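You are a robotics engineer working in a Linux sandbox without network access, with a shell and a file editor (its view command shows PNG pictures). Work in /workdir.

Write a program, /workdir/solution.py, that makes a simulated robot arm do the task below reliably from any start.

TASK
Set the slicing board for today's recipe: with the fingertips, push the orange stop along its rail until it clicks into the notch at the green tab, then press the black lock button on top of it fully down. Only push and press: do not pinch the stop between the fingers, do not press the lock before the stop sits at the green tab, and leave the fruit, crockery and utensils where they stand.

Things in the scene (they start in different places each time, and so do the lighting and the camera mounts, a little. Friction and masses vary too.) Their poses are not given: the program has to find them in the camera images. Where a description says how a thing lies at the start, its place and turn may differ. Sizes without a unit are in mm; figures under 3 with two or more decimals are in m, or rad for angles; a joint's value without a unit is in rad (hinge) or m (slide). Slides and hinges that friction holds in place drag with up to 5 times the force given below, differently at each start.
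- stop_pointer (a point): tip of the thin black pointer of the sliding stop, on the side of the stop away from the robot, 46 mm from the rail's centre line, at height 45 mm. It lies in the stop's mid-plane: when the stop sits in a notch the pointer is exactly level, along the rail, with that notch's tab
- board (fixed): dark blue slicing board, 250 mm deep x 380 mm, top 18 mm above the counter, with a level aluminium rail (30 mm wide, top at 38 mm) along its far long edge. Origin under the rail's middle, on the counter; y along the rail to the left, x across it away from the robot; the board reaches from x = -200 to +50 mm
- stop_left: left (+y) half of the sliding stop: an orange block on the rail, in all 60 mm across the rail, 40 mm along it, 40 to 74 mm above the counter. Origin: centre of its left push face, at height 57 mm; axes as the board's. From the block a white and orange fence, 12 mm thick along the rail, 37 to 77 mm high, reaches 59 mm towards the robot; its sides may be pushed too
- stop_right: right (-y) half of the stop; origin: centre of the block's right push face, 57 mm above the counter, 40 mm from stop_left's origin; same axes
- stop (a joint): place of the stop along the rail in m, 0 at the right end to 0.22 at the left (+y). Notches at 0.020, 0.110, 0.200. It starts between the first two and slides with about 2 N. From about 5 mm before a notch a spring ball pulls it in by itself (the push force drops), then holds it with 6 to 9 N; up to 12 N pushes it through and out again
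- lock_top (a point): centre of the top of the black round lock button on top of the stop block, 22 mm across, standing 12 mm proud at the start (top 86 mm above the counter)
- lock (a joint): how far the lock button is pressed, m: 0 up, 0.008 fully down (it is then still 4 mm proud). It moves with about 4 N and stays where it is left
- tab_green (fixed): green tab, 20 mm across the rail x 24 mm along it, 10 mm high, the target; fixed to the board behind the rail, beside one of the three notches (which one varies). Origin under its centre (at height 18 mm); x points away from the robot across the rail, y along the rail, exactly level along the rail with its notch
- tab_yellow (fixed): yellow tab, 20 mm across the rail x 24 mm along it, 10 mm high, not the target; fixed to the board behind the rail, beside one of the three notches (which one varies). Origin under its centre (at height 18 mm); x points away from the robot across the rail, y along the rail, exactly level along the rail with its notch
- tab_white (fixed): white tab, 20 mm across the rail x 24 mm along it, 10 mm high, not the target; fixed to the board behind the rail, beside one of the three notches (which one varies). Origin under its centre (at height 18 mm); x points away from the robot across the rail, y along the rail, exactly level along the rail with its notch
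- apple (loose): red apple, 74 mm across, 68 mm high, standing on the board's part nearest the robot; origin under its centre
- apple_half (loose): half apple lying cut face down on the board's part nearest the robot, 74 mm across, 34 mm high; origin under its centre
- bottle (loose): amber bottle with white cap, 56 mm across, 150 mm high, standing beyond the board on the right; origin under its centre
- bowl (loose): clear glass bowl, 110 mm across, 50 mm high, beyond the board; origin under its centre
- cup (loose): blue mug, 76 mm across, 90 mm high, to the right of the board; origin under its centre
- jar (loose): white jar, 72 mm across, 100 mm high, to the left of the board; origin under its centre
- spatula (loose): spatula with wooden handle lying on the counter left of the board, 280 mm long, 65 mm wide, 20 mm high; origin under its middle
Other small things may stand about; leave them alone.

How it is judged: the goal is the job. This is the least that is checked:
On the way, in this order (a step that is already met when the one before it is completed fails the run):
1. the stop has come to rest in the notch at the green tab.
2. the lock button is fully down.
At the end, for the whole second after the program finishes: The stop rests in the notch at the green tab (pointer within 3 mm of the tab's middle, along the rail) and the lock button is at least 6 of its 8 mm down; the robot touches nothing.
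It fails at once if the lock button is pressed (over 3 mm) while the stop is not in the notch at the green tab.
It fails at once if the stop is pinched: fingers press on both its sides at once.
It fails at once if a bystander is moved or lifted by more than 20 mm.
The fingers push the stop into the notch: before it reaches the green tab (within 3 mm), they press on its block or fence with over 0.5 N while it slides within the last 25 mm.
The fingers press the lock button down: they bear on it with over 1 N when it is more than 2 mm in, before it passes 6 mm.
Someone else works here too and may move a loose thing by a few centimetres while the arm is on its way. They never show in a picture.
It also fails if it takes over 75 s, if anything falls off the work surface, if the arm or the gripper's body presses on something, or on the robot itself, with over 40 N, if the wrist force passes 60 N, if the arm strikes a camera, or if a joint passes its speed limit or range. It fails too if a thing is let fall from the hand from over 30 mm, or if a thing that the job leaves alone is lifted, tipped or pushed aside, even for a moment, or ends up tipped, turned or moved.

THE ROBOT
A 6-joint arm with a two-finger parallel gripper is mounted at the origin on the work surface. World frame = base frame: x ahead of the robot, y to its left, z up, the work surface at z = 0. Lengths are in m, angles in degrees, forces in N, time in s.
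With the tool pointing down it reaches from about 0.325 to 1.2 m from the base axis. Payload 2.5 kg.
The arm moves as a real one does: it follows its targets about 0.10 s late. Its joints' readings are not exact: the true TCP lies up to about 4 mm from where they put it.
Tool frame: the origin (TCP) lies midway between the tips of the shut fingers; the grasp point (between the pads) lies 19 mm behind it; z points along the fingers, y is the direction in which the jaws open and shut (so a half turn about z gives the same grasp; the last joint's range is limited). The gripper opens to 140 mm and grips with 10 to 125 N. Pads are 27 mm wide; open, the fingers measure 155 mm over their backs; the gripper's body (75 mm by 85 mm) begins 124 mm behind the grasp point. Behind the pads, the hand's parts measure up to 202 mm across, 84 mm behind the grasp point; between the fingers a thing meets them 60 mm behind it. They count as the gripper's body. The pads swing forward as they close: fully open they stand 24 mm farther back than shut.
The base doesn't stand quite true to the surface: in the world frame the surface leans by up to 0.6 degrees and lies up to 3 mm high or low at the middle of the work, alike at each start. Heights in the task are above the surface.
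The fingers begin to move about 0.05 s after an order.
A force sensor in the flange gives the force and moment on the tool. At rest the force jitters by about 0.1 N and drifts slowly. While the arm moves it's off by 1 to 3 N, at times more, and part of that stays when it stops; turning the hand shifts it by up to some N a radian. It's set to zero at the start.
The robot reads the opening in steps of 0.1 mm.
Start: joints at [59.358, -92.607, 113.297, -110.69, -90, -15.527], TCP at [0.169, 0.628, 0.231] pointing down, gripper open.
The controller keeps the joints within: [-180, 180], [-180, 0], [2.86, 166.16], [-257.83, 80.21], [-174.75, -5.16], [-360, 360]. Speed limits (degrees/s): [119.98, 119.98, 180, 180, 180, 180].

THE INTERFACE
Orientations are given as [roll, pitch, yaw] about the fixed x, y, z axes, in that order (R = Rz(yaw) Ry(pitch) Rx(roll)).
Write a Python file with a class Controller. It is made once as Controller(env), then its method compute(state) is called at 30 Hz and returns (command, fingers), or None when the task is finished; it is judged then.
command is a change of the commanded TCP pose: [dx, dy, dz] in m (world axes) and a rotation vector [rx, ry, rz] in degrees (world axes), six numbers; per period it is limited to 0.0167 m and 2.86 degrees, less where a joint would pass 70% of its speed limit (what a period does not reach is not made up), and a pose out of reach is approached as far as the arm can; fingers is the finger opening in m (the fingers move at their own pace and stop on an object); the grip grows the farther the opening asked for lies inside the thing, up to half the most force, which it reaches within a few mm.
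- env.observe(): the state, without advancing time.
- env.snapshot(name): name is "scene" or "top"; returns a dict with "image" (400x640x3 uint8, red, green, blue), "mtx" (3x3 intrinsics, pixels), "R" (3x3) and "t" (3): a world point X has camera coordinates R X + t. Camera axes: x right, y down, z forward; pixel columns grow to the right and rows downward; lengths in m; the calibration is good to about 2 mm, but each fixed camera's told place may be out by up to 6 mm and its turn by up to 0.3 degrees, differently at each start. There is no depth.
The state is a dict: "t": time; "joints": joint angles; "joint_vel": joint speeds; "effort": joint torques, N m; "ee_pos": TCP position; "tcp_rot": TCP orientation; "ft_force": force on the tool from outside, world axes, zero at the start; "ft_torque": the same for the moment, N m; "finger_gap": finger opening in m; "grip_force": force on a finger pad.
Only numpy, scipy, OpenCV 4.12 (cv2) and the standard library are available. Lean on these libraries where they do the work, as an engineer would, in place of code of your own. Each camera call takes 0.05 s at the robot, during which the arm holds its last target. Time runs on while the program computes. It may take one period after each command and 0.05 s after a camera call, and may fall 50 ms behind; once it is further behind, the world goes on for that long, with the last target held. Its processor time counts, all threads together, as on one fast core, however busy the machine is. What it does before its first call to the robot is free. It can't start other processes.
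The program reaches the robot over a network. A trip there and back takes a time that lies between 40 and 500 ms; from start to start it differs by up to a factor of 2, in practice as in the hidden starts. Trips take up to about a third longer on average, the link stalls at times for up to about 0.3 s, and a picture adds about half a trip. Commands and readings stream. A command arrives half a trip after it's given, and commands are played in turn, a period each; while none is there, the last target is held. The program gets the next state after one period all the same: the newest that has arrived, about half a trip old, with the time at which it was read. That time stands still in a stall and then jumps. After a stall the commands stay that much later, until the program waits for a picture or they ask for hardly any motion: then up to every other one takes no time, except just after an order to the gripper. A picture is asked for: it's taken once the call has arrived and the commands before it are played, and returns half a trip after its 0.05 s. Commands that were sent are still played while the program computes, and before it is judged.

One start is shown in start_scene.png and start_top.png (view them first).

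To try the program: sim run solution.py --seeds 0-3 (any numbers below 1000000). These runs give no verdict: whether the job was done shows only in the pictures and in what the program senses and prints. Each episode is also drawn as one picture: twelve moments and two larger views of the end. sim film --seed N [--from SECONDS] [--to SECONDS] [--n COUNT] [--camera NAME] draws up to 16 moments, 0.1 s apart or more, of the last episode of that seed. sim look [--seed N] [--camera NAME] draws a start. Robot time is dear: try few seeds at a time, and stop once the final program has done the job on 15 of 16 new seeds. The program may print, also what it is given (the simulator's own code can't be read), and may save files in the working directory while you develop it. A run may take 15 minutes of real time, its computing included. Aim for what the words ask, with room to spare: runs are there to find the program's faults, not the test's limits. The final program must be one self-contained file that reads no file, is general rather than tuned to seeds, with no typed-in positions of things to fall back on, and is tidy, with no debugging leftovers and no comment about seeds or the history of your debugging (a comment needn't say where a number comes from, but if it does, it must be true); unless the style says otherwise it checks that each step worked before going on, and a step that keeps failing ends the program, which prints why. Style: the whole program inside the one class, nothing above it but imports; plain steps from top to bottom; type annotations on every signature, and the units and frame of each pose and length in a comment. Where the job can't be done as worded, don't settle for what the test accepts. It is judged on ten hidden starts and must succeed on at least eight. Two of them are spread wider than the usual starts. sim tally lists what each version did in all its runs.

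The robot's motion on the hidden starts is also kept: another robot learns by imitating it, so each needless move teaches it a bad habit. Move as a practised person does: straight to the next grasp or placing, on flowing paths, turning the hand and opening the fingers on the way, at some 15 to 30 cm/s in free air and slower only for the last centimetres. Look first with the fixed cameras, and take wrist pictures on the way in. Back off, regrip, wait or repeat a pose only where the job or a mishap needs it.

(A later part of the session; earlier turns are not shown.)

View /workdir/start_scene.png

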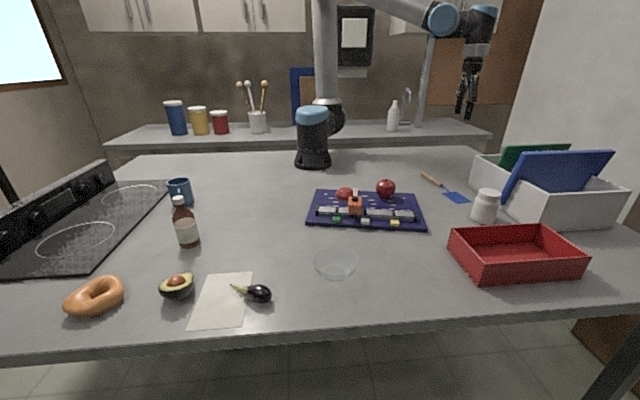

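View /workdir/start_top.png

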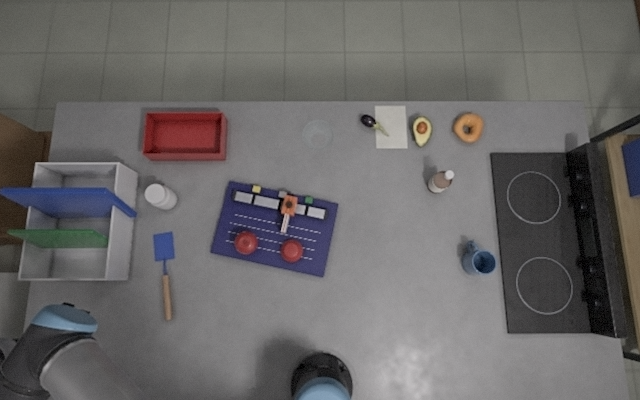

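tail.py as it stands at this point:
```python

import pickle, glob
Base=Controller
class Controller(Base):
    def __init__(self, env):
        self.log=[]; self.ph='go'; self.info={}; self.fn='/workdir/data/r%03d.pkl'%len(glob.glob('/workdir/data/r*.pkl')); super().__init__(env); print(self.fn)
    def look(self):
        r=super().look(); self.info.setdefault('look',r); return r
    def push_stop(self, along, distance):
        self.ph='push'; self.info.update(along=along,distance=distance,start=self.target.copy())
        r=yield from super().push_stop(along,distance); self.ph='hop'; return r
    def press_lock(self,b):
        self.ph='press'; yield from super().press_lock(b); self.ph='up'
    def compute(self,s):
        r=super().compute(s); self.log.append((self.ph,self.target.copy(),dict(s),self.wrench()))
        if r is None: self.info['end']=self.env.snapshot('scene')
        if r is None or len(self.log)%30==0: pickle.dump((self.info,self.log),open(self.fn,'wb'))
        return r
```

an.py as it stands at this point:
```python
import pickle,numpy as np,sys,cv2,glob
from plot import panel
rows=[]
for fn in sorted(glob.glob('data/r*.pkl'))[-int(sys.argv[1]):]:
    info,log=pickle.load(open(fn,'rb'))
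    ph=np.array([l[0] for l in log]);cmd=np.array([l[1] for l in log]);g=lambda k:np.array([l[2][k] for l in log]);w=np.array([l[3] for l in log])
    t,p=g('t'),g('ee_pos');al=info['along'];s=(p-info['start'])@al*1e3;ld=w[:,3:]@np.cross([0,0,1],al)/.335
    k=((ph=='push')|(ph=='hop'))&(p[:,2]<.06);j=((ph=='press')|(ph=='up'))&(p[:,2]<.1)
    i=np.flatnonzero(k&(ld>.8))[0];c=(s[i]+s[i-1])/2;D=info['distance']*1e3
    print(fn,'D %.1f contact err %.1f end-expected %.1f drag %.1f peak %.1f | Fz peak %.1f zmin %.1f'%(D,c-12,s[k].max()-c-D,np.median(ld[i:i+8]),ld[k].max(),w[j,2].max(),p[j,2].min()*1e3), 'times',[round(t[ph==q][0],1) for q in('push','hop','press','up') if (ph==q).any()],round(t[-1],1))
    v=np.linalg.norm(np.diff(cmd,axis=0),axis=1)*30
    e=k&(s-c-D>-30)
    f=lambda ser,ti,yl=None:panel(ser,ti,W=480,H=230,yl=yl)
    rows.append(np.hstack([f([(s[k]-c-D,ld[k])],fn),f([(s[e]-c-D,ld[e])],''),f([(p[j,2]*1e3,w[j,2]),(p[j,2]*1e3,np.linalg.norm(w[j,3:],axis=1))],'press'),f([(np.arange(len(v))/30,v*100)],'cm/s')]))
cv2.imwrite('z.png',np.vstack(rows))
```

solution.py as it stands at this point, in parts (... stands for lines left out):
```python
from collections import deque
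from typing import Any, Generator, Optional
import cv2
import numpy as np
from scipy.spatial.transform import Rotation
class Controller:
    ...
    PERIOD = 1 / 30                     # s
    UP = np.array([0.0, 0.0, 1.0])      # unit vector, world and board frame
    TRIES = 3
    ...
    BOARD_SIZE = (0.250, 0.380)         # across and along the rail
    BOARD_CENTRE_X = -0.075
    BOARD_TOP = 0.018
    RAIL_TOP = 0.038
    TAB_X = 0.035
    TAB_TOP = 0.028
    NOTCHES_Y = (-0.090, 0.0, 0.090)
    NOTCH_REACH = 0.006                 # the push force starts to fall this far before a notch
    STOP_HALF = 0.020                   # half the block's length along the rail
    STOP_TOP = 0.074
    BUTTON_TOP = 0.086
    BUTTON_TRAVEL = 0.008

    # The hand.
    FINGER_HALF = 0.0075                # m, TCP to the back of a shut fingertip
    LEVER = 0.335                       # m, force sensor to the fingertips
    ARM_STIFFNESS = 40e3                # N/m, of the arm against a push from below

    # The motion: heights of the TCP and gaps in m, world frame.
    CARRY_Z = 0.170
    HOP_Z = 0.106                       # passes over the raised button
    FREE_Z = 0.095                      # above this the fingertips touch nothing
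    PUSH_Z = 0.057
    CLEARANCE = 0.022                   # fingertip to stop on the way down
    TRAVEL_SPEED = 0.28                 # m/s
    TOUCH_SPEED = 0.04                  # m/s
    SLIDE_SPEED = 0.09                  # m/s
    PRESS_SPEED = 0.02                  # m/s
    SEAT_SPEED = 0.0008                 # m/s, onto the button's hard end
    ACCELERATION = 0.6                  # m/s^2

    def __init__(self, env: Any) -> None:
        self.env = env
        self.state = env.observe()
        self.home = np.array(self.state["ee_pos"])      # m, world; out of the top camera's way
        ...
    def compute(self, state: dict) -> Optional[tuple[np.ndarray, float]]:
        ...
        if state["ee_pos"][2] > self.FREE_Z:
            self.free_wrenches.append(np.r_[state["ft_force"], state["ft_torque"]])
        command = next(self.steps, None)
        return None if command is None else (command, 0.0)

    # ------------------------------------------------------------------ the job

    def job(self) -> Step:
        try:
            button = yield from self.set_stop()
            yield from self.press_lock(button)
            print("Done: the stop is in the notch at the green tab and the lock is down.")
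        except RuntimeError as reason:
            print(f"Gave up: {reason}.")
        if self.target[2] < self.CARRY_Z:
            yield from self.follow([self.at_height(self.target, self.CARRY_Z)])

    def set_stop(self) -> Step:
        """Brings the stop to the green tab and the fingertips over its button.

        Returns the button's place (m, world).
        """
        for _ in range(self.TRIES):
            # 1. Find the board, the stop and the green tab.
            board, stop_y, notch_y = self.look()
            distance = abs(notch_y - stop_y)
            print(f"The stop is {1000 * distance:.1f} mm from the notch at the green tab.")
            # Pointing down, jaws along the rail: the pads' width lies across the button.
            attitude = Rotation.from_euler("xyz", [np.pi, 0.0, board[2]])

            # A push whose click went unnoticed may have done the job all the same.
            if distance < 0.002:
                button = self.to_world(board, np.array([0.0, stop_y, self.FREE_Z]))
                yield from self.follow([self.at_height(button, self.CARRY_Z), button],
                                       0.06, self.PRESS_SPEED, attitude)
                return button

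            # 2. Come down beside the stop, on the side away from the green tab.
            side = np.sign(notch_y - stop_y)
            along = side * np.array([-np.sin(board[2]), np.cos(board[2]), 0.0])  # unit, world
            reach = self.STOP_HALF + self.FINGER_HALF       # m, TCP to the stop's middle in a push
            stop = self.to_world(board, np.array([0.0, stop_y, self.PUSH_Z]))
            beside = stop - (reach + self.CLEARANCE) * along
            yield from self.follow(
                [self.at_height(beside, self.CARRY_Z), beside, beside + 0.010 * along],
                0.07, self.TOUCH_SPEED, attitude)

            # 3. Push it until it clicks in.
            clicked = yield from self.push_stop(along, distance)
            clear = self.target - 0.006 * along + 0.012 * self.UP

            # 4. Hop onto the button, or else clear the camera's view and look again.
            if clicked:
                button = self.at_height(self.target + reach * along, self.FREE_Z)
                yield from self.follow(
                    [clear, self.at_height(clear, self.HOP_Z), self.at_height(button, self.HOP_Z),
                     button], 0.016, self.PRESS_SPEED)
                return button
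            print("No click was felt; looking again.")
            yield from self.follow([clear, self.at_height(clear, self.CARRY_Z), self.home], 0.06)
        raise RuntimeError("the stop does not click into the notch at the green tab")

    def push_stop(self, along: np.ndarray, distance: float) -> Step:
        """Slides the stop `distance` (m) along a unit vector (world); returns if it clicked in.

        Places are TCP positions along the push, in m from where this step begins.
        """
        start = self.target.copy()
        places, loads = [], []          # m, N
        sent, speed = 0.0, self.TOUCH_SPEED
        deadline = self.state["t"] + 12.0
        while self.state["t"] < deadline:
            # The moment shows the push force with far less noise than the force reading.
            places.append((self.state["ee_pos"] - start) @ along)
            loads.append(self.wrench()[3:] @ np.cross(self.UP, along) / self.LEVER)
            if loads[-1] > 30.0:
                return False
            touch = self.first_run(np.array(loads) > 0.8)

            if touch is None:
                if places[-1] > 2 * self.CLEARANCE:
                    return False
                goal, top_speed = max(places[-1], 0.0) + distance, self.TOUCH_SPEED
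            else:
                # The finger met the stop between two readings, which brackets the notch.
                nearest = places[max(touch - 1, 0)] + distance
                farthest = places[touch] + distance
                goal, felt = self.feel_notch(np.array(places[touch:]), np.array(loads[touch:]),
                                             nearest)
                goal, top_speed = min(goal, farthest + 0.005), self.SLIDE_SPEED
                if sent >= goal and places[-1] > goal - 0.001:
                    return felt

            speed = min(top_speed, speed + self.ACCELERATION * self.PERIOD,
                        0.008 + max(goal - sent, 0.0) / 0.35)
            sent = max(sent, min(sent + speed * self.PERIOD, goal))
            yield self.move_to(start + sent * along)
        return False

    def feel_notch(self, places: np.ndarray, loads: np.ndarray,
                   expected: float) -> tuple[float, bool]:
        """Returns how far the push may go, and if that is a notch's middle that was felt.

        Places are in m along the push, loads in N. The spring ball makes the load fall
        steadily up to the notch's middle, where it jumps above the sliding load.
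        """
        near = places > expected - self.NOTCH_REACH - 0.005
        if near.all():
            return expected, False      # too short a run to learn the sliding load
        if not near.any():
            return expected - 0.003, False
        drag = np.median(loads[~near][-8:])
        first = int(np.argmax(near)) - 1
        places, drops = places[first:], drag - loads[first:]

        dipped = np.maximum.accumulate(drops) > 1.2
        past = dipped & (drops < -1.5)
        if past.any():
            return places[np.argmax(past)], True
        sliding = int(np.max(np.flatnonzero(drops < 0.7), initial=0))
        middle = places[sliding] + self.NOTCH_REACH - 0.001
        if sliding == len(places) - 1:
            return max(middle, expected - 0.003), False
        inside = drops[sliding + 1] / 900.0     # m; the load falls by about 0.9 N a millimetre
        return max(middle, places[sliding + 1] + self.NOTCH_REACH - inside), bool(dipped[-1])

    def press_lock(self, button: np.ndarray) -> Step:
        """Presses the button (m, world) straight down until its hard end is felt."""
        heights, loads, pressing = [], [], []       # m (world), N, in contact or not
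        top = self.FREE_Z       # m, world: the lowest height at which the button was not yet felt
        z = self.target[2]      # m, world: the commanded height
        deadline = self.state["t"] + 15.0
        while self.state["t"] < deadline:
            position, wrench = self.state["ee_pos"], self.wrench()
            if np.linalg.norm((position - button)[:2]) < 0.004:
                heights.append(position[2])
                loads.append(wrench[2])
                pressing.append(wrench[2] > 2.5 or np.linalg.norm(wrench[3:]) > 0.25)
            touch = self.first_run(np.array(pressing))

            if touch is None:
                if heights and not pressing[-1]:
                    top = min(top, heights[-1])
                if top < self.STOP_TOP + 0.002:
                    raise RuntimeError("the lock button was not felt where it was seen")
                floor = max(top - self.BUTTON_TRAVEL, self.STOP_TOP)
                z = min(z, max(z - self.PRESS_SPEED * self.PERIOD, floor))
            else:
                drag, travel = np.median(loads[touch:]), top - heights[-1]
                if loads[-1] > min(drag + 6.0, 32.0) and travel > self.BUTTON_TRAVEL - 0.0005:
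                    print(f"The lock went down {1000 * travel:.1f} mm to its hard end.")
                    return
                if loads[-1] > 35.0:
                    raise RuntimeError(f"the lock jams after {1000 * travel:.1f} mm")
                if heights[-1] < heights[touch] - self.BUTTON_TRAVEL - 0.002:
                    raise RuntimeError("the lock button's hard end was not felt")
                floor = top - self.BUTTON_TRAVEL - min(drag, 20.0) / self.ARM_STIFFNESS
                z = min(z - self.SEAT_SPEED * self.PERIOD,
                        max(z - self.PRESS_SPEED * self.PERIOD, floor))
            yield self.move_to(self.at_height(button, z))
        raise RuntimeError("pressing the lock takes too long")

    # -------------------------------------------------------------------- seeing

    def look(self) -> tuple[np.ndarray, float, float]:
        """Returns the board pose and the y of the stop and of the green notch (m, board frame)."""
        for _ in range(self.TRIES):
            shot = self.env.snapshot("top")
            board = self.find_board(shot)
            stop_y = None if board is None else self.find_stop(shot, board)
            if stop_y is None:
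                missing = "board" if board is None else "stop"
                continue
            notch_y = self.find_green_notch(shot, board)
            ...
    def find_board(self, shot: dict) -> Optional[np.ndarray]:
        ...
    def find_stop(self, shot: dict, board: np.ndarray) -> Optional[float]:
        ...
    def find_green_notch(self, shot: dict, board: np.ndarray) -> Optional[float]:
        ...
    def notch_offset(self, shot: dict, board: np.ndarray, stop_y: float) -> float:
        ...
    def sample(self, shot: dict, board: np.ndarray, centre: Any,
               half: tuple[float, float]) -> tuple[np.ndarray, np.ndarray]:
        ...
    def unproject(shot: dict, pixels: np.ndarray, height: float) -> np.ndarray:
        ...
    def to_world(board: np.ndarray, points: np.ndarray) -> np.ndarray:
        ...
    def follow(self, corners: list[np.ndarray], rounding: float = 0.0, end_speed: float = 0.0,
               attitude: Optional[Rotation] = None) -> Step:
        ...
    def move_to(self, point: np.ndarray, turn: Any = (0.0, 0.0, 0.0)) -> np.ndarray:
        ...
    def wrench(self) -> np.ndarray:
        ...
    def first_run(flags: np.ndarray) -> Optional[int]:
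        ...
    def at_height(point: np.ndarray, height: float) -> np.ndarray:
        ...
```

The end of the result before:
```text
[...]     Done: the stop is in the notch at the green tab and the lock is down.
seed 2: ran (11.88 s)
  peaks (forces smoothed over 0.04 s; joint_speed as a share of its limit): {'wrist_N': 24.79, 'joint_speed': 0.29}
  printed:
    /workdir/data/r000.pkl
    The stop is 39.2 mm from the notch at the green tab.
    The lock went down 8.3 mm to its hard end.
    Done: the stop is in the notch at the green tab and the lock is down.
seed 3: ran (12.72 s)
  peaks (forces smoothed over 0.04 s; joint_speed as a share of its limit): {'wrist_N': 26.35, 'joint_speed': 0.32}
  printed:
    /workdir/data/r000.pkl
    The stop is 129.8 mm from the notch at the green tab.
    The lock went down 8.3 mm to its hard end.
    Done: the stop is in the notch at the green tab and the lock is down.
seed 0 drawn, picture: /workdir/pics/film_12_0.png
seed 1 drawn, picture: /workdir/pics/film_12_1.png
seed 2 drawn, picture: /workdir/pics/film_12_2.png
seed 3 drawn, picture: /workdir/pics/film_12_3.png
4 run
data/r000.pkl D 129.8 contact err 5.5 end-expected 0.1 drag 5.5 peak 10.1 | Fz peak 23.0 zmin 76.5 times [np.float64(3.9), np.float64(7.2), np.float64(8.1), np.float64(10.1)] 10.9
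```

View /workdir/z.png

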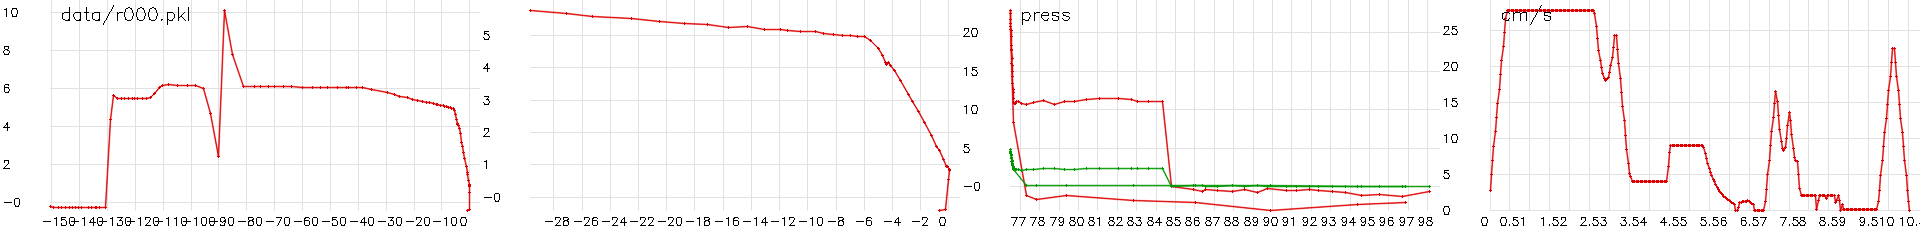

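```bash
cd /workdir; sed -i "s|'/workdir/data/r%03d.pkl'%len(glob.glob('/workdir/data/r\*.pkl'))|'/workdir/data/r%03d_%s.pkl'%(len(glob.glob('/workdir/data/r*.pkl')),os.urandom(2).hex())|; s/^import pickle, glob/import pickle, glob, os/" tail.py; sed -i 's/\[round(t\[ph==q\]\[0\],1)/[float(round(t[ph==q][0],1))/' an.py; cat solution.py tail.py > dev.py; sim run dev.py --seeds 4-9; python3 an.py 6
```

View /workdir/z.png

View /workdir/pics/film_12_1.png

```text
seed 4: ran (11.62 s)
  peaks (forces smoothed over 0.04 s; joint_speed as a share of its limit): {'wrist_N': 17.37, 'joint_speed': 0.25}
  printed:
    /workdir/data/r001_943f.pkl
    The stop is 63.0 mm from the notch at the green tab.
    The lock went down 8.3 mm to its hard end.
    Done: the stop is in the notch at the green tab and the lock is down.
seed 5: ran (11.91 s)
  peaks (forces smoothed over 0.04 s; joint_speed as a share of its limit): {'wrist_N': 25.7, 'joint_speed': 0.28}
  printed:
    /workdir/data/r001_29d0.pkl
    The stop is 46.1 mm from the notch at the green tab.
    The lock went down 8.7 mm to its hard end.
    Done: the stop is in the notch at the green tab and the lock is down.
seed 6: ran (12.52 s)
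  peaks (forces smoothed over 0.04 s; joint_speed as a share of its limit): {'wrist_N': 24.81, 'joint_speed': 0.32}
  printed:
    /workdir/data/r001_4130.pkl
    The stop is 55.9 mm from the notch at the green tab.
    The lock went down 9.1 mm to its hard end.
    Done: the stop is in the notch at the green tab and the lock is down.
seed 7: ran (13.15 s)
  peaks (forces smoothed over 0.04 s; joint_speed as a share of its limit): {'wrist_N': 24.52, 'joint_speed': 0.31}
  printed:
    /workdir/data/r001_4194.pkl
    The stop is 131.5 mm from the notch at the green tab.
    The lock went down 8.3 mm to its hard end.
    Done: the stop is in the notch at the green tab and the lock is down.
seed 8: ran (11.78 s)
  peaks (forces smoothed over 0.04 s; joint_speed as a share of its limit): {'wrist_N': 24.95, 'joint_speed': 0.27}
  printed:
    /workdir/data/r005_9201.pkl
    The stop is 40.2 mm from the notch at the green tab.
    The lock went down 8.3 mm to its hard end.
    Done: the stop is in the notch at the green tab and the lock is down.
seed 9: ran (11.18 s)
  peaks (forces smoothed over 0.04 s; joint_speed as a share of its limit): {'wrist_N': 20.94, 'joint_speed': 0.28}
  printed:
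    /workdir/data/r005_a523.pkl
    The stop is 52.1 mm from the notch at the green tab.
    The lock went down 8.3 mm to its hard end.
    Done: the stop is in the notch at the green tab and the lock is down.
seed 4 drawn, picture: /workdir/pics/film_18_4.png
seed 5 drawn, picture: /workdir/pics/film_18_5.png
seed 6 drawn, picture: /workdir/pics/film_18_6.png
seed 7 drawn, picture: /workdir/pics/film_18_7.png
seed 8 drawn, picture: /workdir/pics/film_18_8.png
seed 9 drawn, picture: /workdir/pics/film_18_9.png
6 run
data/r001_29d0.pkl D 46.1 contact err 4.3 end-expected -1.0 drag 4.7 peak 5.1 | Fz peak 23.5 zmin 76.0 times [3.7, 6.0, 6.8, 9.3] 10.0
data/r001_4130.pkl D 55.9 contact err 4.4 end-expected 0.1 drag 7.3 peak 8.0 | Fz peak 21.3 zmin 76.2 times [3.8, 6.4, 7.3, 10.1] 10.9
data/r001_4194.pkl D 131.5 contact err 5.0 end-expected -0.8 drag 4.8 peak 12.3 | Fz peak 21.9 zmin 75.9 times [4.0, 7.4, 8.3, 10.3] 11.1
data/r001_943f.pkl D 63.0 contact err -4.9 end-expected -0.8 drag 8.1 peak 8.9 | Fz peak 15.3 zmin 75.7 times [3.7, 6.1, 7.0, 9.0] 9.8
data/r005_9201.pkl D 40.2 contact err 4.3 end-expected 1.3 drag 7.7 peak 9.2 | Fz peak 21.9 zmin 75.9 times [3.8, 6.5, 7.4, 9.3] 10.1
data/r005_a523.pkl D 52.1 contact err -1.9 end-expected 1.4 drag 7.7 peak 8.4 | Fz peak 18.8 zmin 75.9 times [3.6, 5.9, 6.8, 8.7] 9.5
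```

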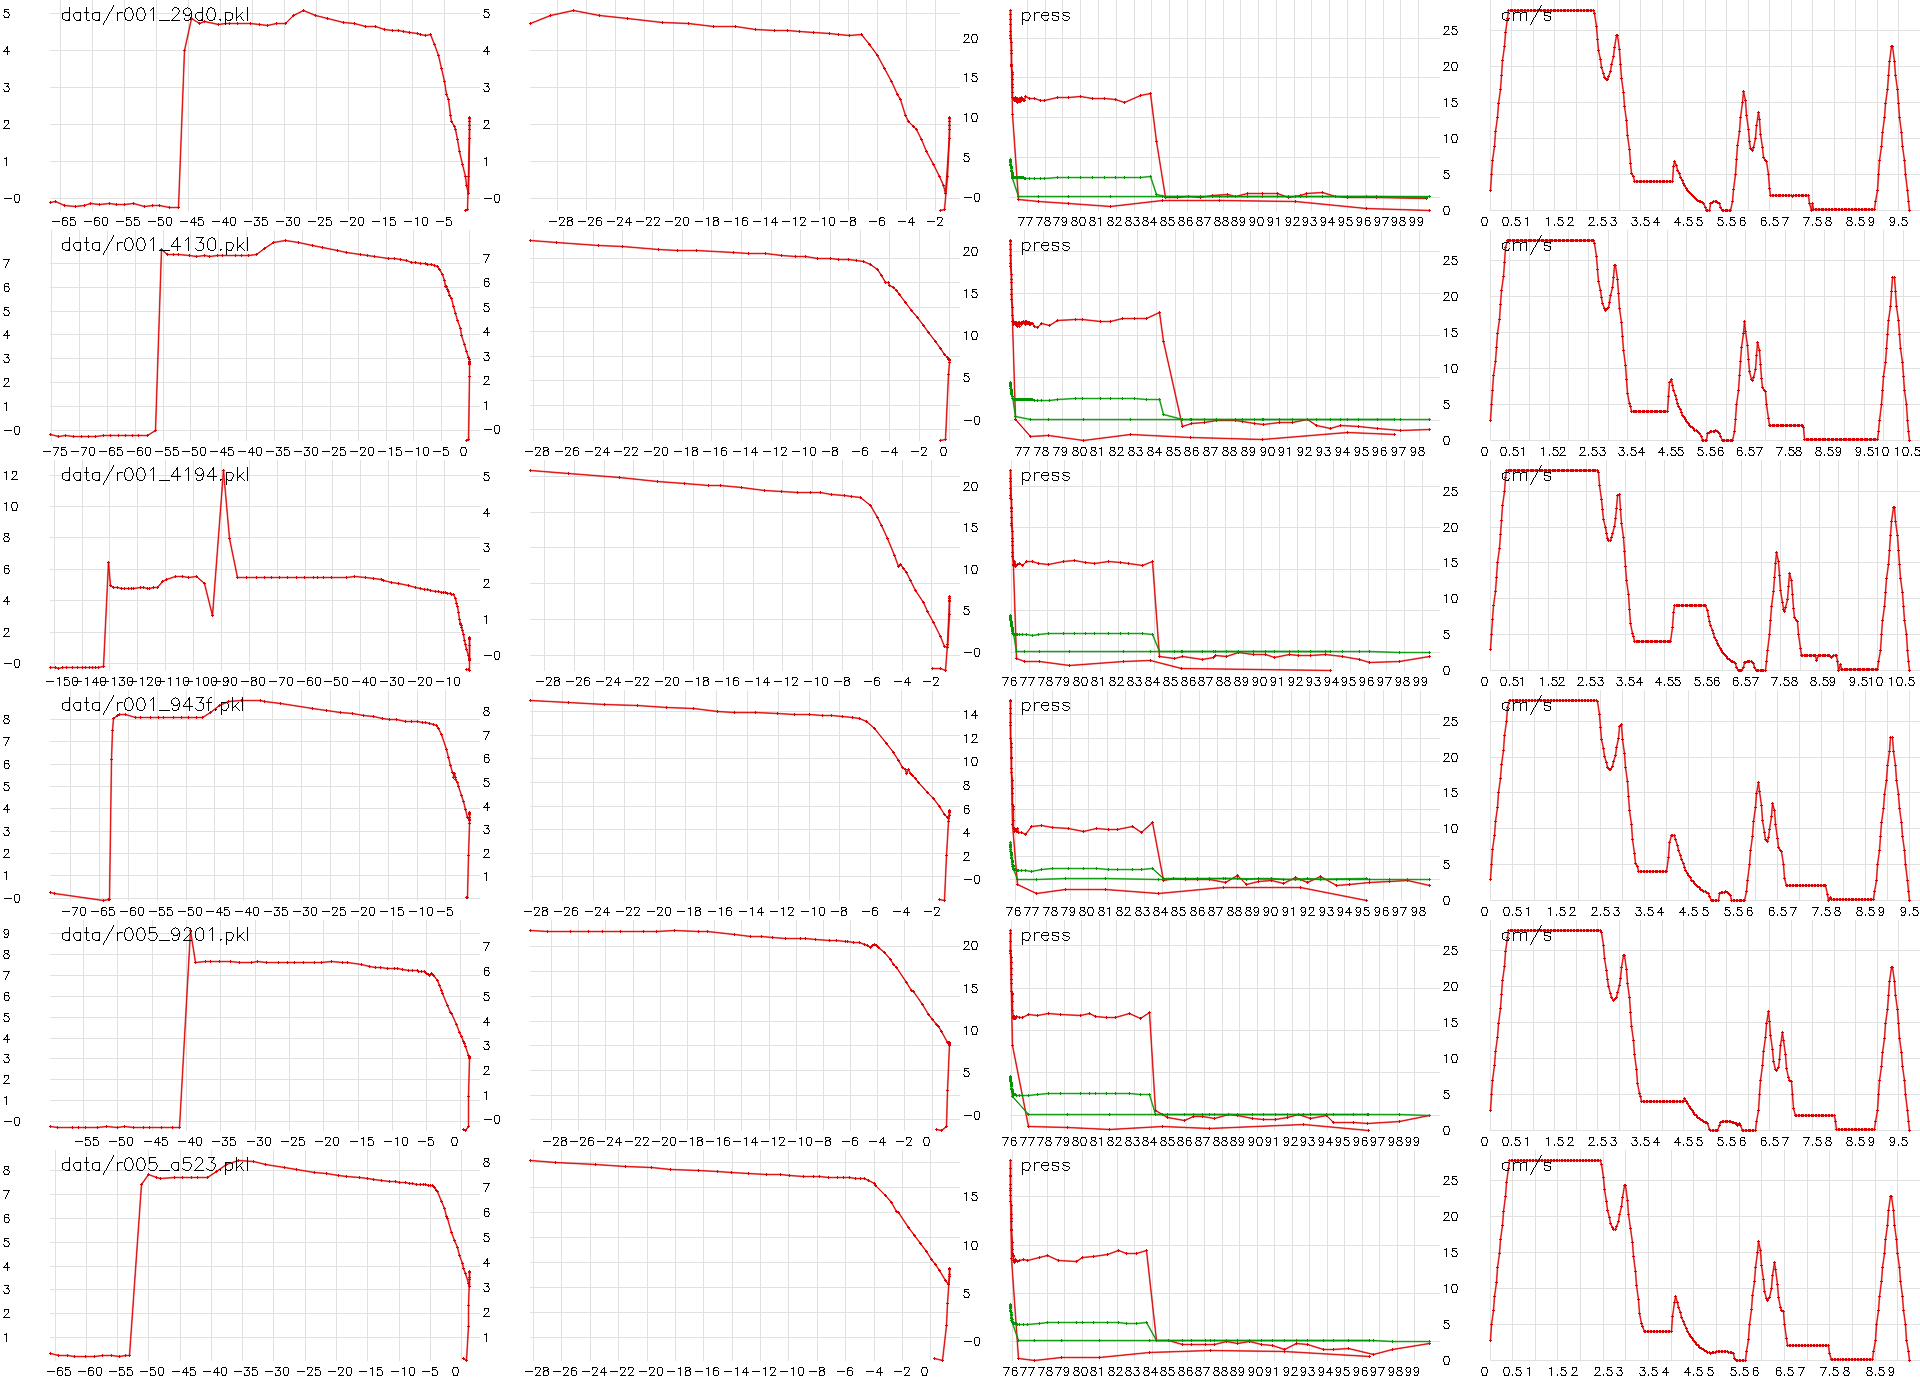

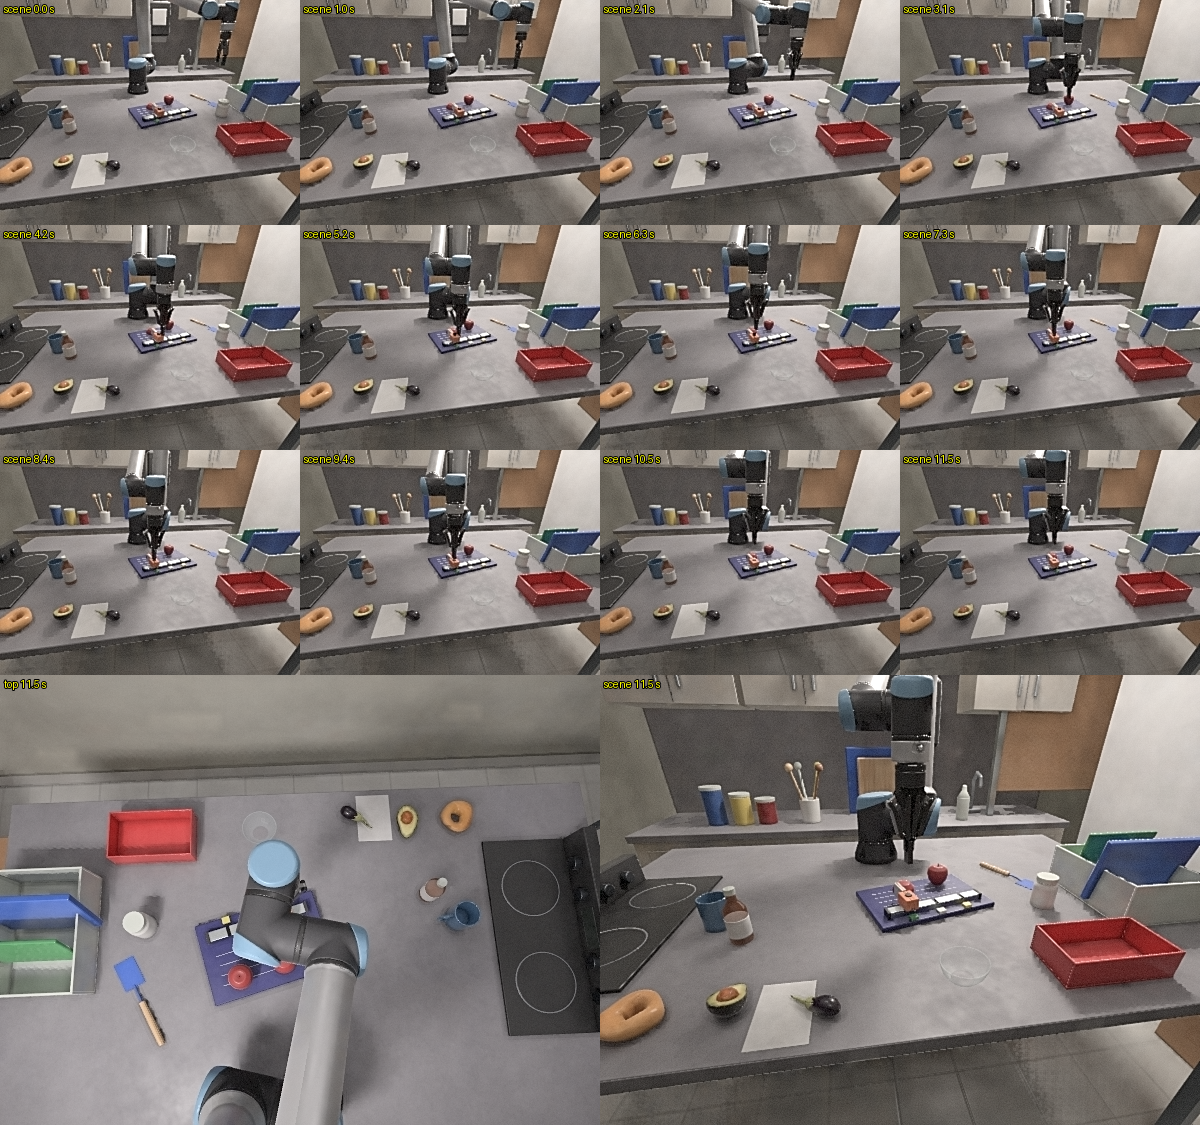

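```bash
cd /workdir; python3 - <<'E'
s=open('solution.py').read()
a=s.index('    def job(self)'); b=s.index('    def push_stop')
s=s[:a]+'''    def job(self) -> Step:
        """Does the task, says how it ended and lifts the hand clear."""
        try:
            yield from self.set_and_lock()
            print("Done: the stop is in the notch at the green tab and the lock is down.")
        except RuntimeError as reason:
            print(f"Gave up: {reason}.")
        if self.target[2] < self.CARRY_Z:
            yield from self.follow([self.at_height(self.target, self.CARRY_Z)])

    def set_and_lock(self) -> Step:
        """The steps of the task; after one that fails they start over from a new picture."""
        for _ in range(self.TRIES):
            # 1. Find the board, the stop and the green tab.
            board, stop_y, notch_y = self.look()
            distance = abs(notch_y - stop_y)    # m
            print(f"The stop is {1000 * distance:.1f} mm from the notch at the green tab.")
            stop = self.to_world(board, np.array([0.0, stop_y, self.PUSH_Z]))   # m, world
            rail = np.array([-np.sin(board[2]), np.cos(board[2]), 0.0])         # unit, world
            along = np.copysign(1.0, notch_y - stop_y) * rail                   # towards the tab
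            # World frame: pointing down, jaws along the rail, so the pads' width lies across it.
            attitude = Rotation.from_euler("xyz", [np.pi, 0.0, board[2]])

            if distance > self.NOTCH_TOLERANCE:
                # 2. Come down beside the stop, on the side away from the green tab.
                beside = stop - (self.PUSH_OFFSET + self.CLEARANCE) * along     # m, world
                yield from self.follow(
                    [self.at_height(beside, self.CARRY_Z), beside, beside + 0.010 * along],
                    rounding=0.07, end_speed=self.TOUCH_SPEED, attitude=attitude)

                # 3. Push it until it clicks in.
                clicked = yield from self.push_stop(along, distance)
                clear = self.target - 0.006 * along + 0.012 * self.UP           # m, world
                if not clicked:
                    trouble = "the stop was not felt to click into the notch"
                    print(f"Backing off: {trouble}.")
                    yield from self.follow([clear, self.at_height(clear, self.CARRY_Z), self.home],
                                           rounding=0.06)
                    continue

                # 4. Hop over the button (m, world), whose place the push has shown.
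                button = self.at_height(self.target + self.PUSH_OFFSET * along, self.FREE_Z)
                yield from self.follow(
                    [clear, self.at_height(clear, self.HOP_Z), self.at_height(button, self.HOP_Z),
                     button], rounding=0.016, end_speed=self.PRESS_SPEED)
            else:
                # An earlier try has left the stop in the notch: straight to the button (m, world).
                button = self.at_height(stop, self.FREE_Z)
                yield from self.follow([self.at_height(button, self.CARRY_Z), button],
                                       rounding=0.06, end_speed=self.PRESS_SPEED, attitude=attitude)

            # 5. Press the lock fully down.
            if (yield from self.press_lock(button)):
                return
            trouble = "the lock button was not felt under the fingertips"
            print(f"Backing off: {trouble}.")
            yield from self.follow([self.at_height(button, self.CARRY_Z), self.home], rounding=0.06)
        raise RuntimeError(f"{trouble} ({self.TRIES} tries)")

'''+s[b:]
a=s.index('    def feel_notch'); b=s.index('    # -------------------------------------------------------------------- seeing')
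s=s[:a]+'''    def feel_notch(self, places: np.ndarray, loads: np.ndarray,
                   expected: float) -> tuple[float, bool]:
        """Returns how far the push may go, and whether that is a notch's middle that was felt.

        Places are in m along the push, loads in N. The spring ball makes the load fall
        steadily up to the notch's middle, where it jumps above the sliding load.
        """
        unfelt_goal = expected - 0.0015     # m: where the picture alone lets the push go
        near = places > expected - self.NOTCH_REACH - 0.005
        if near.all():
            return expected, False          # too short a run to learn the sliding load
        if not near.any():
            return unfelt_goal, False
        drag = np.median(loads[~near][-5:])
        first = max(int(np.argmax(near)) - 1, 0)
        places, drops = places[first:], drag - loads[first:]

        dipped = np.maximum.accumulate(drops) > 1.2
        past = dipped & (drops < 0.0)
        if past.any():
            return places[np.argmax(past)], True
        sliding = int(np.max(np.flatnonzero(~dipped & (drops < 0.7)), initial=0))
        middle = places[sliding] + self.NOTCH_REACH - 0.001
        if not dipped[-1]:
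            return max(middle, unfelt_goal), False
        inside = drops[sliding + 1:][0] / 900.0     # m; the load falls by about 0.9 N a millimetre
        return max(middle, places[sliding + 1] + self.NOTCH_REACH - inside), True

    def press_lock(self, button: np.ndarray) -> Step:
        """Presses the button (m, world) down to its hard end; returns False if it is not there."""
        heights, loads, pressing = [], [], []       # m (world), N, in contact or not
        top = self.FREE_Z       # m, world: the lowest height at which the button was not yet felt
        z = self.target[2]      # m, world: the commanded height
        last_read = self.state["t"]
        deadline = last_read + 15.0
        while self.state["t"] < deadline:
            fresh, last_read = self.state["t"] > last_read, self.state["t"]
            position, wrench = self.state["ee_pos"], self.wrench()
            if np.linalg.norm((position - button)[:2]) < 0.004:
                heights.append(position[2])
                loads.append(wrench[2])
                # The arm gives a little sideways under load, so contact shows in the moment too.
                pressing.append(wrench[2] > 3.5 or np.linalg.norm(wrench[3:]) > 0.3)
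            touch = self.first_run(np.array(pressing))

            if touch is None:
                # Never aim deeper than one stroke below a height known to be free.
                if heights and not pressing[-1]:
                    top = min(top, heights[-1])
                if top < self.STOP_TOP + 0.002:
                    return False
                floor = max(top - self.BUTTON_TRAVEL, self.STOP_TOP)
                z = min(z, max(z - self.PRESS_SPEED * self.PERIOD, floor))
            else:
                # Finish the stroke, then creep until the load rises above the button's drag.
                drag, travel = np.median(loads[touch:]), top - heights[-1]      # N, m
                if loads[-1] > drag + 6.0 and travel > self.BUTTON_TRAVEL - 0.0005:
                    print(f"The lock is at its hard end, about {1000 * travel:.0f} mm down.")
                    return True
                if loads[-1] > 35.0:
                    raise RuntimeError(f"the lock jams after {1000 * travel:.1f} mm")
                if heights[-1] < heights[touch] - self.BUTTON_TRAVEL - 0.002:
                    raise RuntimeError("the lock button's hard end was not felt")
                floor = top - self.BUTTON_TRAVEL - min(drag, 20.0) / self.ARM_STIFFNESS
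                creep = self.SEAT_SPEED * self.PERIOD if fresh else 0.0
                z = min(z - creep, max(z - self.PRESS_SPEED * self.PERIOD, floor))
            yield self.move_to(self.at_height(button, z))
        raise RuntimeError("pressing the lock takes too long")

'''+s[b:]
s=s.replace("drops[sliding + 1:][0]","drops[sliding + 1]")
s=s.replace("        if not dipped[-1]:\n","        if not dipped[-1] or sliding == len(places) - 1:\n")
s=s.replace("np.array(loads) > 0.8","np.array(loads) > 1.2")
s=s.replace("""places[-1] > goal - 0.001:
                    return felt""","""places[-1] > goal - 0.0015:
                    return felt and sent - goal < self.NOTCH_TOLERANCE""")
s=s.replace("0.008 + max(goal","0.006 + max(goal")
s=s.replace("""            speed = min(top_speed""","""            # Ease off towards the goal, so that the click is felt before the finger gets there.
            speed = min(top_speed""")
s=s.replace("SEAT_SPEED = 0.0008 ","SEAT_SPEED = 0.001  ").replace("TRIES = 3","TRIES = 4")
s=s.replace("    FINGER_HALF = 0.0075                # m, TCP to the back of a shut fingertip\n","    PUSH_OFFSET = STOP_HALF + 0.0075    # m, TCP to the stop's middle while a fingertip pushes it\n")
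s=s.replace("    STOP_HALF = 0.020 ","    NOTCH_TOLERANCE = 0.002             # the stop counts as in the notch within this\n    STOP_HALF = 0.020 ")
s=s.replace("returns if it clicked in","returns whether it clicked")
open('solution.py','w').write(s)
t=open('tail.py').read().replace("yield from super().press_lock(b); self.ph='up'","r=yield from super().press_lock(b); self.ph='up'; return r")
open('tail.py','w').write(t)
E
cat solution.py tail.py > dev.py
cat solution.py > fault.py; cat >> fault.py <<'E'

Base=Controller
class Controller(Base):
    n=0
    def look(self):
        b,s,n=super().look(); self.n+=1
        if self.n==1: n-=np.sign(n-s)*0.02
        return b,s,n
    m=0
    def push_stop(self,a,d):
        r=yield from super().push_stop(a,d); self.m+=1; print('clicked',r)
        return r and self.m!=2
E
sim run fault.py --seeds 10; sim run dev.py --seeds 11-15; python3 an.py 5
```

View /workdir/z.png

```text
seed 10: ran (30.87 s)
  peaks (forces smoothed over 0.04 s; joint_speed as a share of its limit): {'wrist_N': 26.11, 'joint_speed': 0.3}
  printed:
    The stop is 39.5 mm from the notch at the green tab.
    clicked False
    Backing off: the stop was not felt to click into the notch.
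    The stop is 9.0 mm from the notch at the green tab.
    clicked False
    Backing off: the stop was not felt to click into the notch.
    The stop is 0.2 mm from the notch at the green tab.
    The lock is at its hard end, about 9 mm down.
    Done: the stop is in the notch at the green tab and the lock is down.
seed 10 drawn, picture: /workdir/pics/film_19_10.png
1 run
seed 11: ran (12.67 s)
  peaks (forces smoothed over 0.04 s; joint_speed as a share of its limit): {'wrist_N': 20.75, 'joint_speed': 0.35}
  printed:
    /workdir/data/r007_c182.pkl
    The stop is 121.7 mm from the notch at the green tab.
    The lock is at its hard end, about 9 mm down.
    Done: the stop is in the notch at the green tab and the lock is down.
seed 12: ran (10.57 s)
  peaks (forces smoothed over 0.04 s; joint_speed as a share of its limit): {'wrist_N': 25.98, 'joint_speed': 0.26}
  printed:
    /workdir/data/r007_c87e.pkl
    The stop is 63.6 mm from the notch at the green tab.
    The lock is at its hard end, about 8 mm down.
    Done: the stop is in the notch at the green tab and the lock is down.
seed 13: ran (11.29 s)
  peaks (forces smoothed over 0.04 s; joint_speed as a share of its limit): {'wrist_N': 26.61, 'joint_speed': 0.25}
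  printed:
    /workdir/data/r007_d0e1.pkl
    The stop is 56.2 mm from the notch at the green tab.
    The lock is at its hard end, about 8 mm down.
    Done: the stop is in the notch at the green tab and the lock is down.
seed 14: ran (12.08 s)
  peaks (forces smoothed over 0.04 s; joint_speed as a share of its limit): {'wrist_N': 28.93, 'joint_speed': 0.33}
  printed:
    /workdir/data/r007_0745.pkl
    The stop is 24.1 mm from the notch at the green tab.
    The lock is at its hard end, about 9 mm down.
    Done: the stop is in the notch at the green tab and the lock is down.
seed 15: ran (11.83 s)
  peaks (forces smoothed over 0.04 s; joint_speed as a share of its limit): {'wrist_N': 27.13, 'joint_speed': 0.29}
  printed:
    /workdir/data/r011_0caf.pkl
    The stop is 43.0 mm from the notch at the green tab.
    The lock is at its hard end, about 9 mm down.
    Done: the stop is in the notch at the green tab and the lock is down.
seed 11 drawn, picture: /workdir/pics/film_24_11.png
seed 12 drawn, picture: /workdir/pics/film_24_12.png
seed 13 drawn, picture: /workdir/pics/film_24_13.png
seed 14 drawn, picture: /workdir/pics/film_24_14.png
seed 15 drawn, picture: /workdir/pics/film_24_15.png
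5 run
data/r007_0745.pkl D 24.1 contact err -6.4 end-expected 1.9 drag 7.2 peak 7.4 | Fz peak 25.6 zmin 75.8 times [4.4, 6.2, 7.1, 9.4] 10.2
data/r007_c182.pkl D 121.7 contact err 3.3 end-expected 1.0 drag 8.2 peak 12.8 | Fz peak 18.8 zmin 76.1 times [4.0, 7.4, 8.4, 10.2] 11.0
data/r007_c87e.pkl D 63.6 contact err 1.6 end-expected -1.7 drag 6.9 peak 7.8 | Fz peak 23.4 zmin 76.5 times [3.1, 5.4, 6.3, 8.0] 8.8
data/r007_d0e1.pkl D 56.2 contact err -0.8 end-expected 1.7 drag 5.8 peak 7.2 | Fz peak 24.2 zmin 75.6 times [3.6, 5.9, 6.8, 8.8] 9.6
data/r011_0caf.pkl D 43.0 contact err -1.0 end-expected 1.1 drag 7.8 peak 8.2 | Fz peak 24.2 zmin 76.1 times [3.6, 5.7, 6.6, 9.2] 10.0
```

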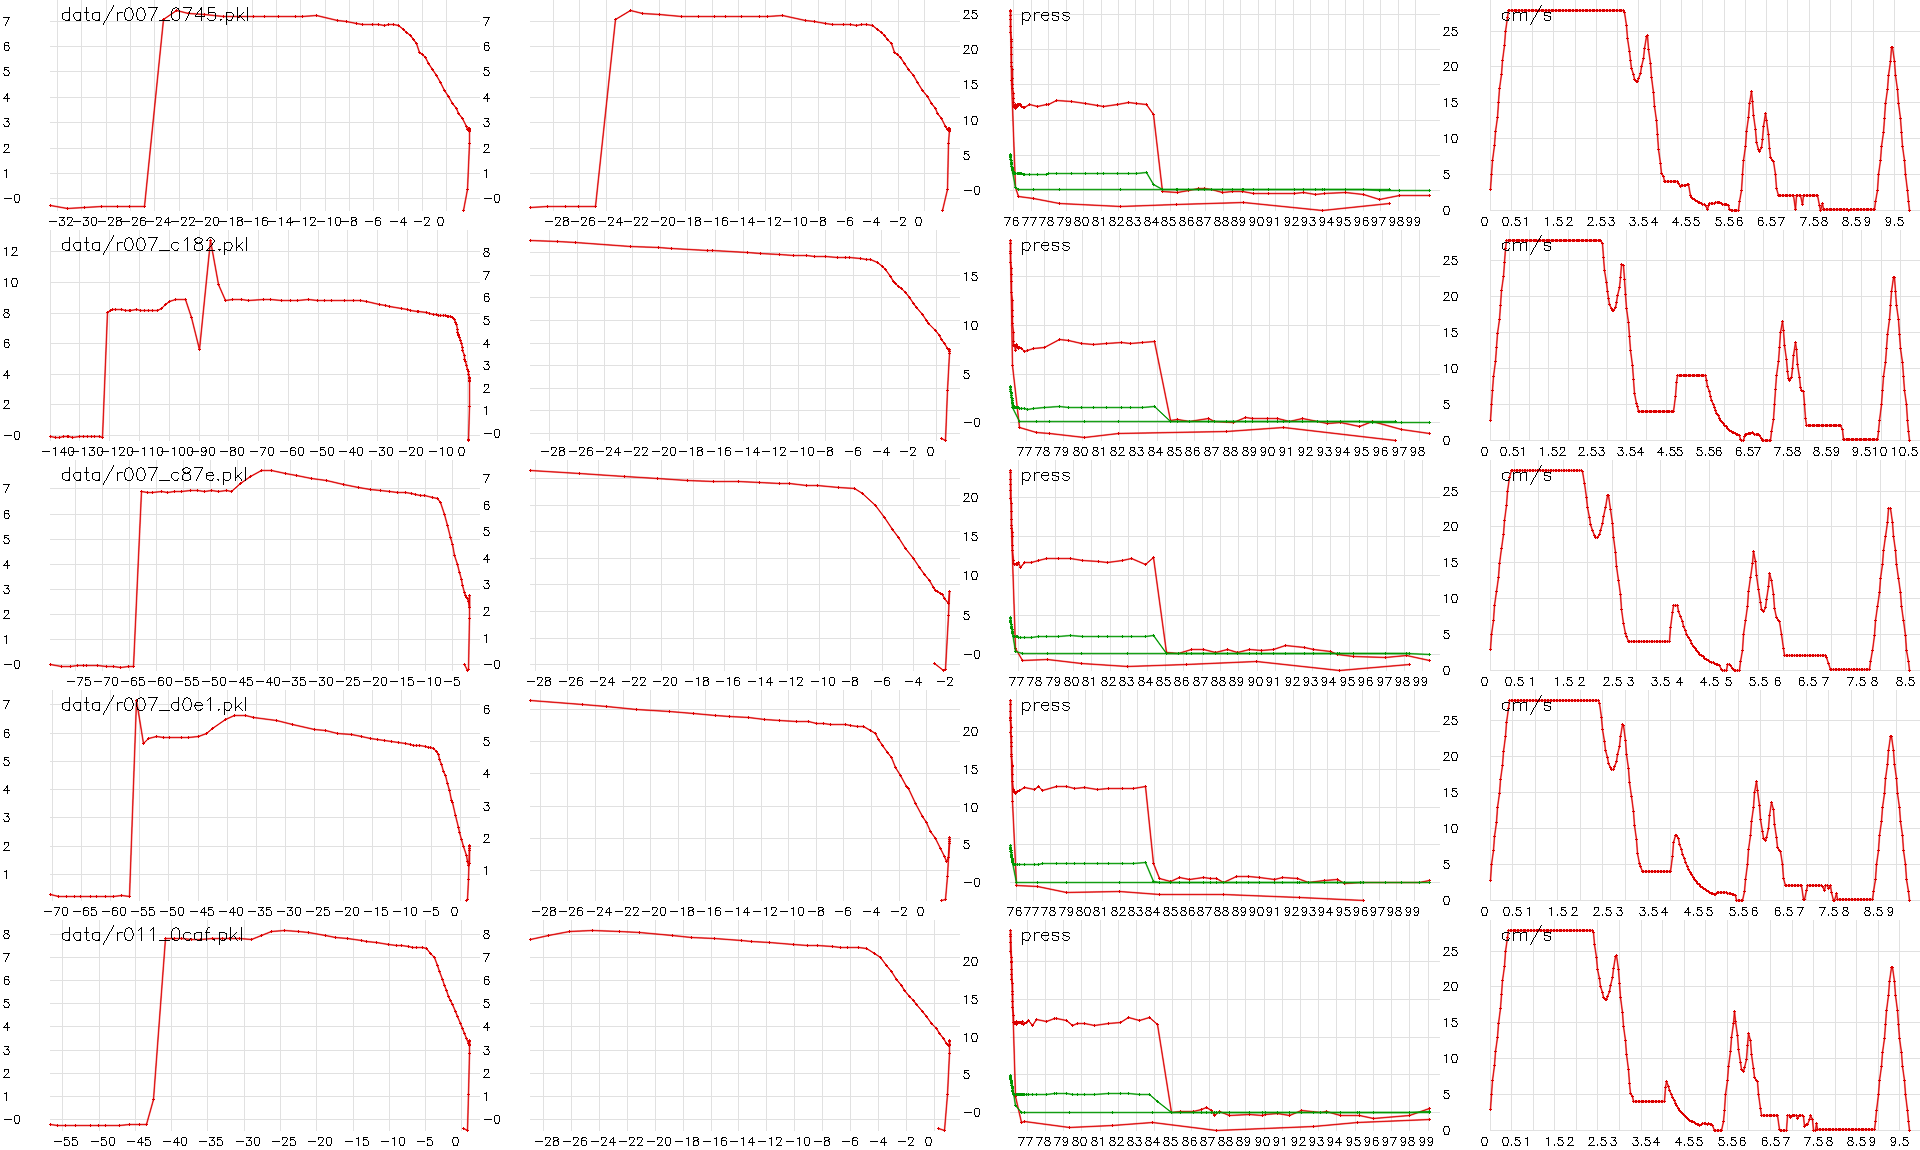

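```bash
cd /workdir; python3 - <<'E'
s=open('solution.py').read()
old="""                goal, top_speed = min(goal, farthest + 0.005), self.SLIDE_SPEED
"""
new="""                goal = goal if felt else min(goal, farthest + 0.005)
                top_speed = self.SLIDE_SPEED
"""
assert old in s
open('solution.py','w').write(s.replace(old,new))
E
cat > model.py <<'E'
import numpy as np,io,contextlib
from collections import deque
from solution import Controller as C
def run(kind,rng):
    c=C.__new__(C);c.free_wrenches=deque([np.zeros(6)]);n=rng.integers(2,7)
    e=np.array([0,1.,0]) if kind=='push' else -C.UP
    p0=np.array([.5,0,.057 if kind=='push' else .095]);c.target=p0.copy()
    f=rng.uniform(1.6,10) if kind=='push' else rng.uniform(3.5,20);S=rng.uniform(4,7);D=rng.uniform(.02,.065)+.09*rng.integers(2)
    x=x0=rng.uniform(.004,.02) if kind=='push' else rng.uniform(.005,.015);k=rng.uniform(20e3,33e3)
    spring=lambda x:sum(-np.sign(x-m)*S*max(0,1-abs(x-m)/.006) for m in(x0+D,x0+D-.09) if m>x0)
    mk=lambda t,a,F:dict(t=t,ee_pos=p0+e*a,ft_force=-e*F+rng.normal(0,.3,3),ft_torque=(np.cross(C.UP,e)*.335 if kind=='push' else np.array([0,.2,0]))*F+rng.normal(0,.01,3))
    c.state=mk(0,0,0);hist=[c.state]*(n+1);q=deque([0.]*n);a=cmd=0;peak=0;stall=0;res='run'
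    g=c.push_stop(e,D+rng.uniform(-.0025,.0025)) if kind=='push' else c.press_lock(p0)
    for i in range(1,900):
        if res=='run':
            try: next(g);q.append((c.target-p0)@e)
            except StopIteration as r: res=r.value;T=i/30
            except RuntimeError as r: res=str(r);T=i/30
        elif not q: break
        if stall==0 and rng.random()<.01: stall=rng.integers(3,10)
        if not stall and q:
            cmd=q.popleft()
            if len(q)>n and abs(q[0]-cmd)<1e-4: cmd=q.popleft()
        v=(cmd-a)*.35;a+=v
        if kind=='push':
            F=0
            if a>=x: x=a;F=max(0,f+15*v*30-spring(x))
            while spring(x)>f: x+=2e-5
            hist.append(mk(i/30,a,F))
        else:
            x=min(max(x,a-f/k),x0+.008);F=max(0,(a-x)*k);hist.append(mk(i/30,a-F/k*.7,F))
        peak=max(peak,F)
        if stall: stall-=1
        else: c.state=hist[-1-n]
    return res,((x+(cmd-a if cmd>x else 0)-x0-D) if kind=='push' else x-x0)*1e3,peak,T,f,n
rng=np.random.default_rng(0)
for kind in('push','press'):
    with contextlib.redirect_stdout(io.StringIO()): R=[run(kind,rng) for _ in range(500)]
    ok=[r for r in R if r[0]==True];A=np.array([r[1:4] for r in ok])
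    print(kind,len(ok),np.percentile(A,[0,1,50,99,100],axis=0).round(1).T.tolist(),[r for r in R if r[0]!=True][:8])
E
python3 model.py
```

```text
push 500 [[-2.9, -0.8, -0.2, 0.5, 0.6], [2.2, 2.5, 9.1, 16.0, 16.8], [1.2, 1.4, 2.7, 4.1, 4.7]] []
press 500 [[8.0, 8.0, 8.0, 8.0, 8.0], [14.1, 14.6, 25.3, 38.2, 39.1], [1.3, 1.4, 2.1, 5.1, 6.1]] []
```

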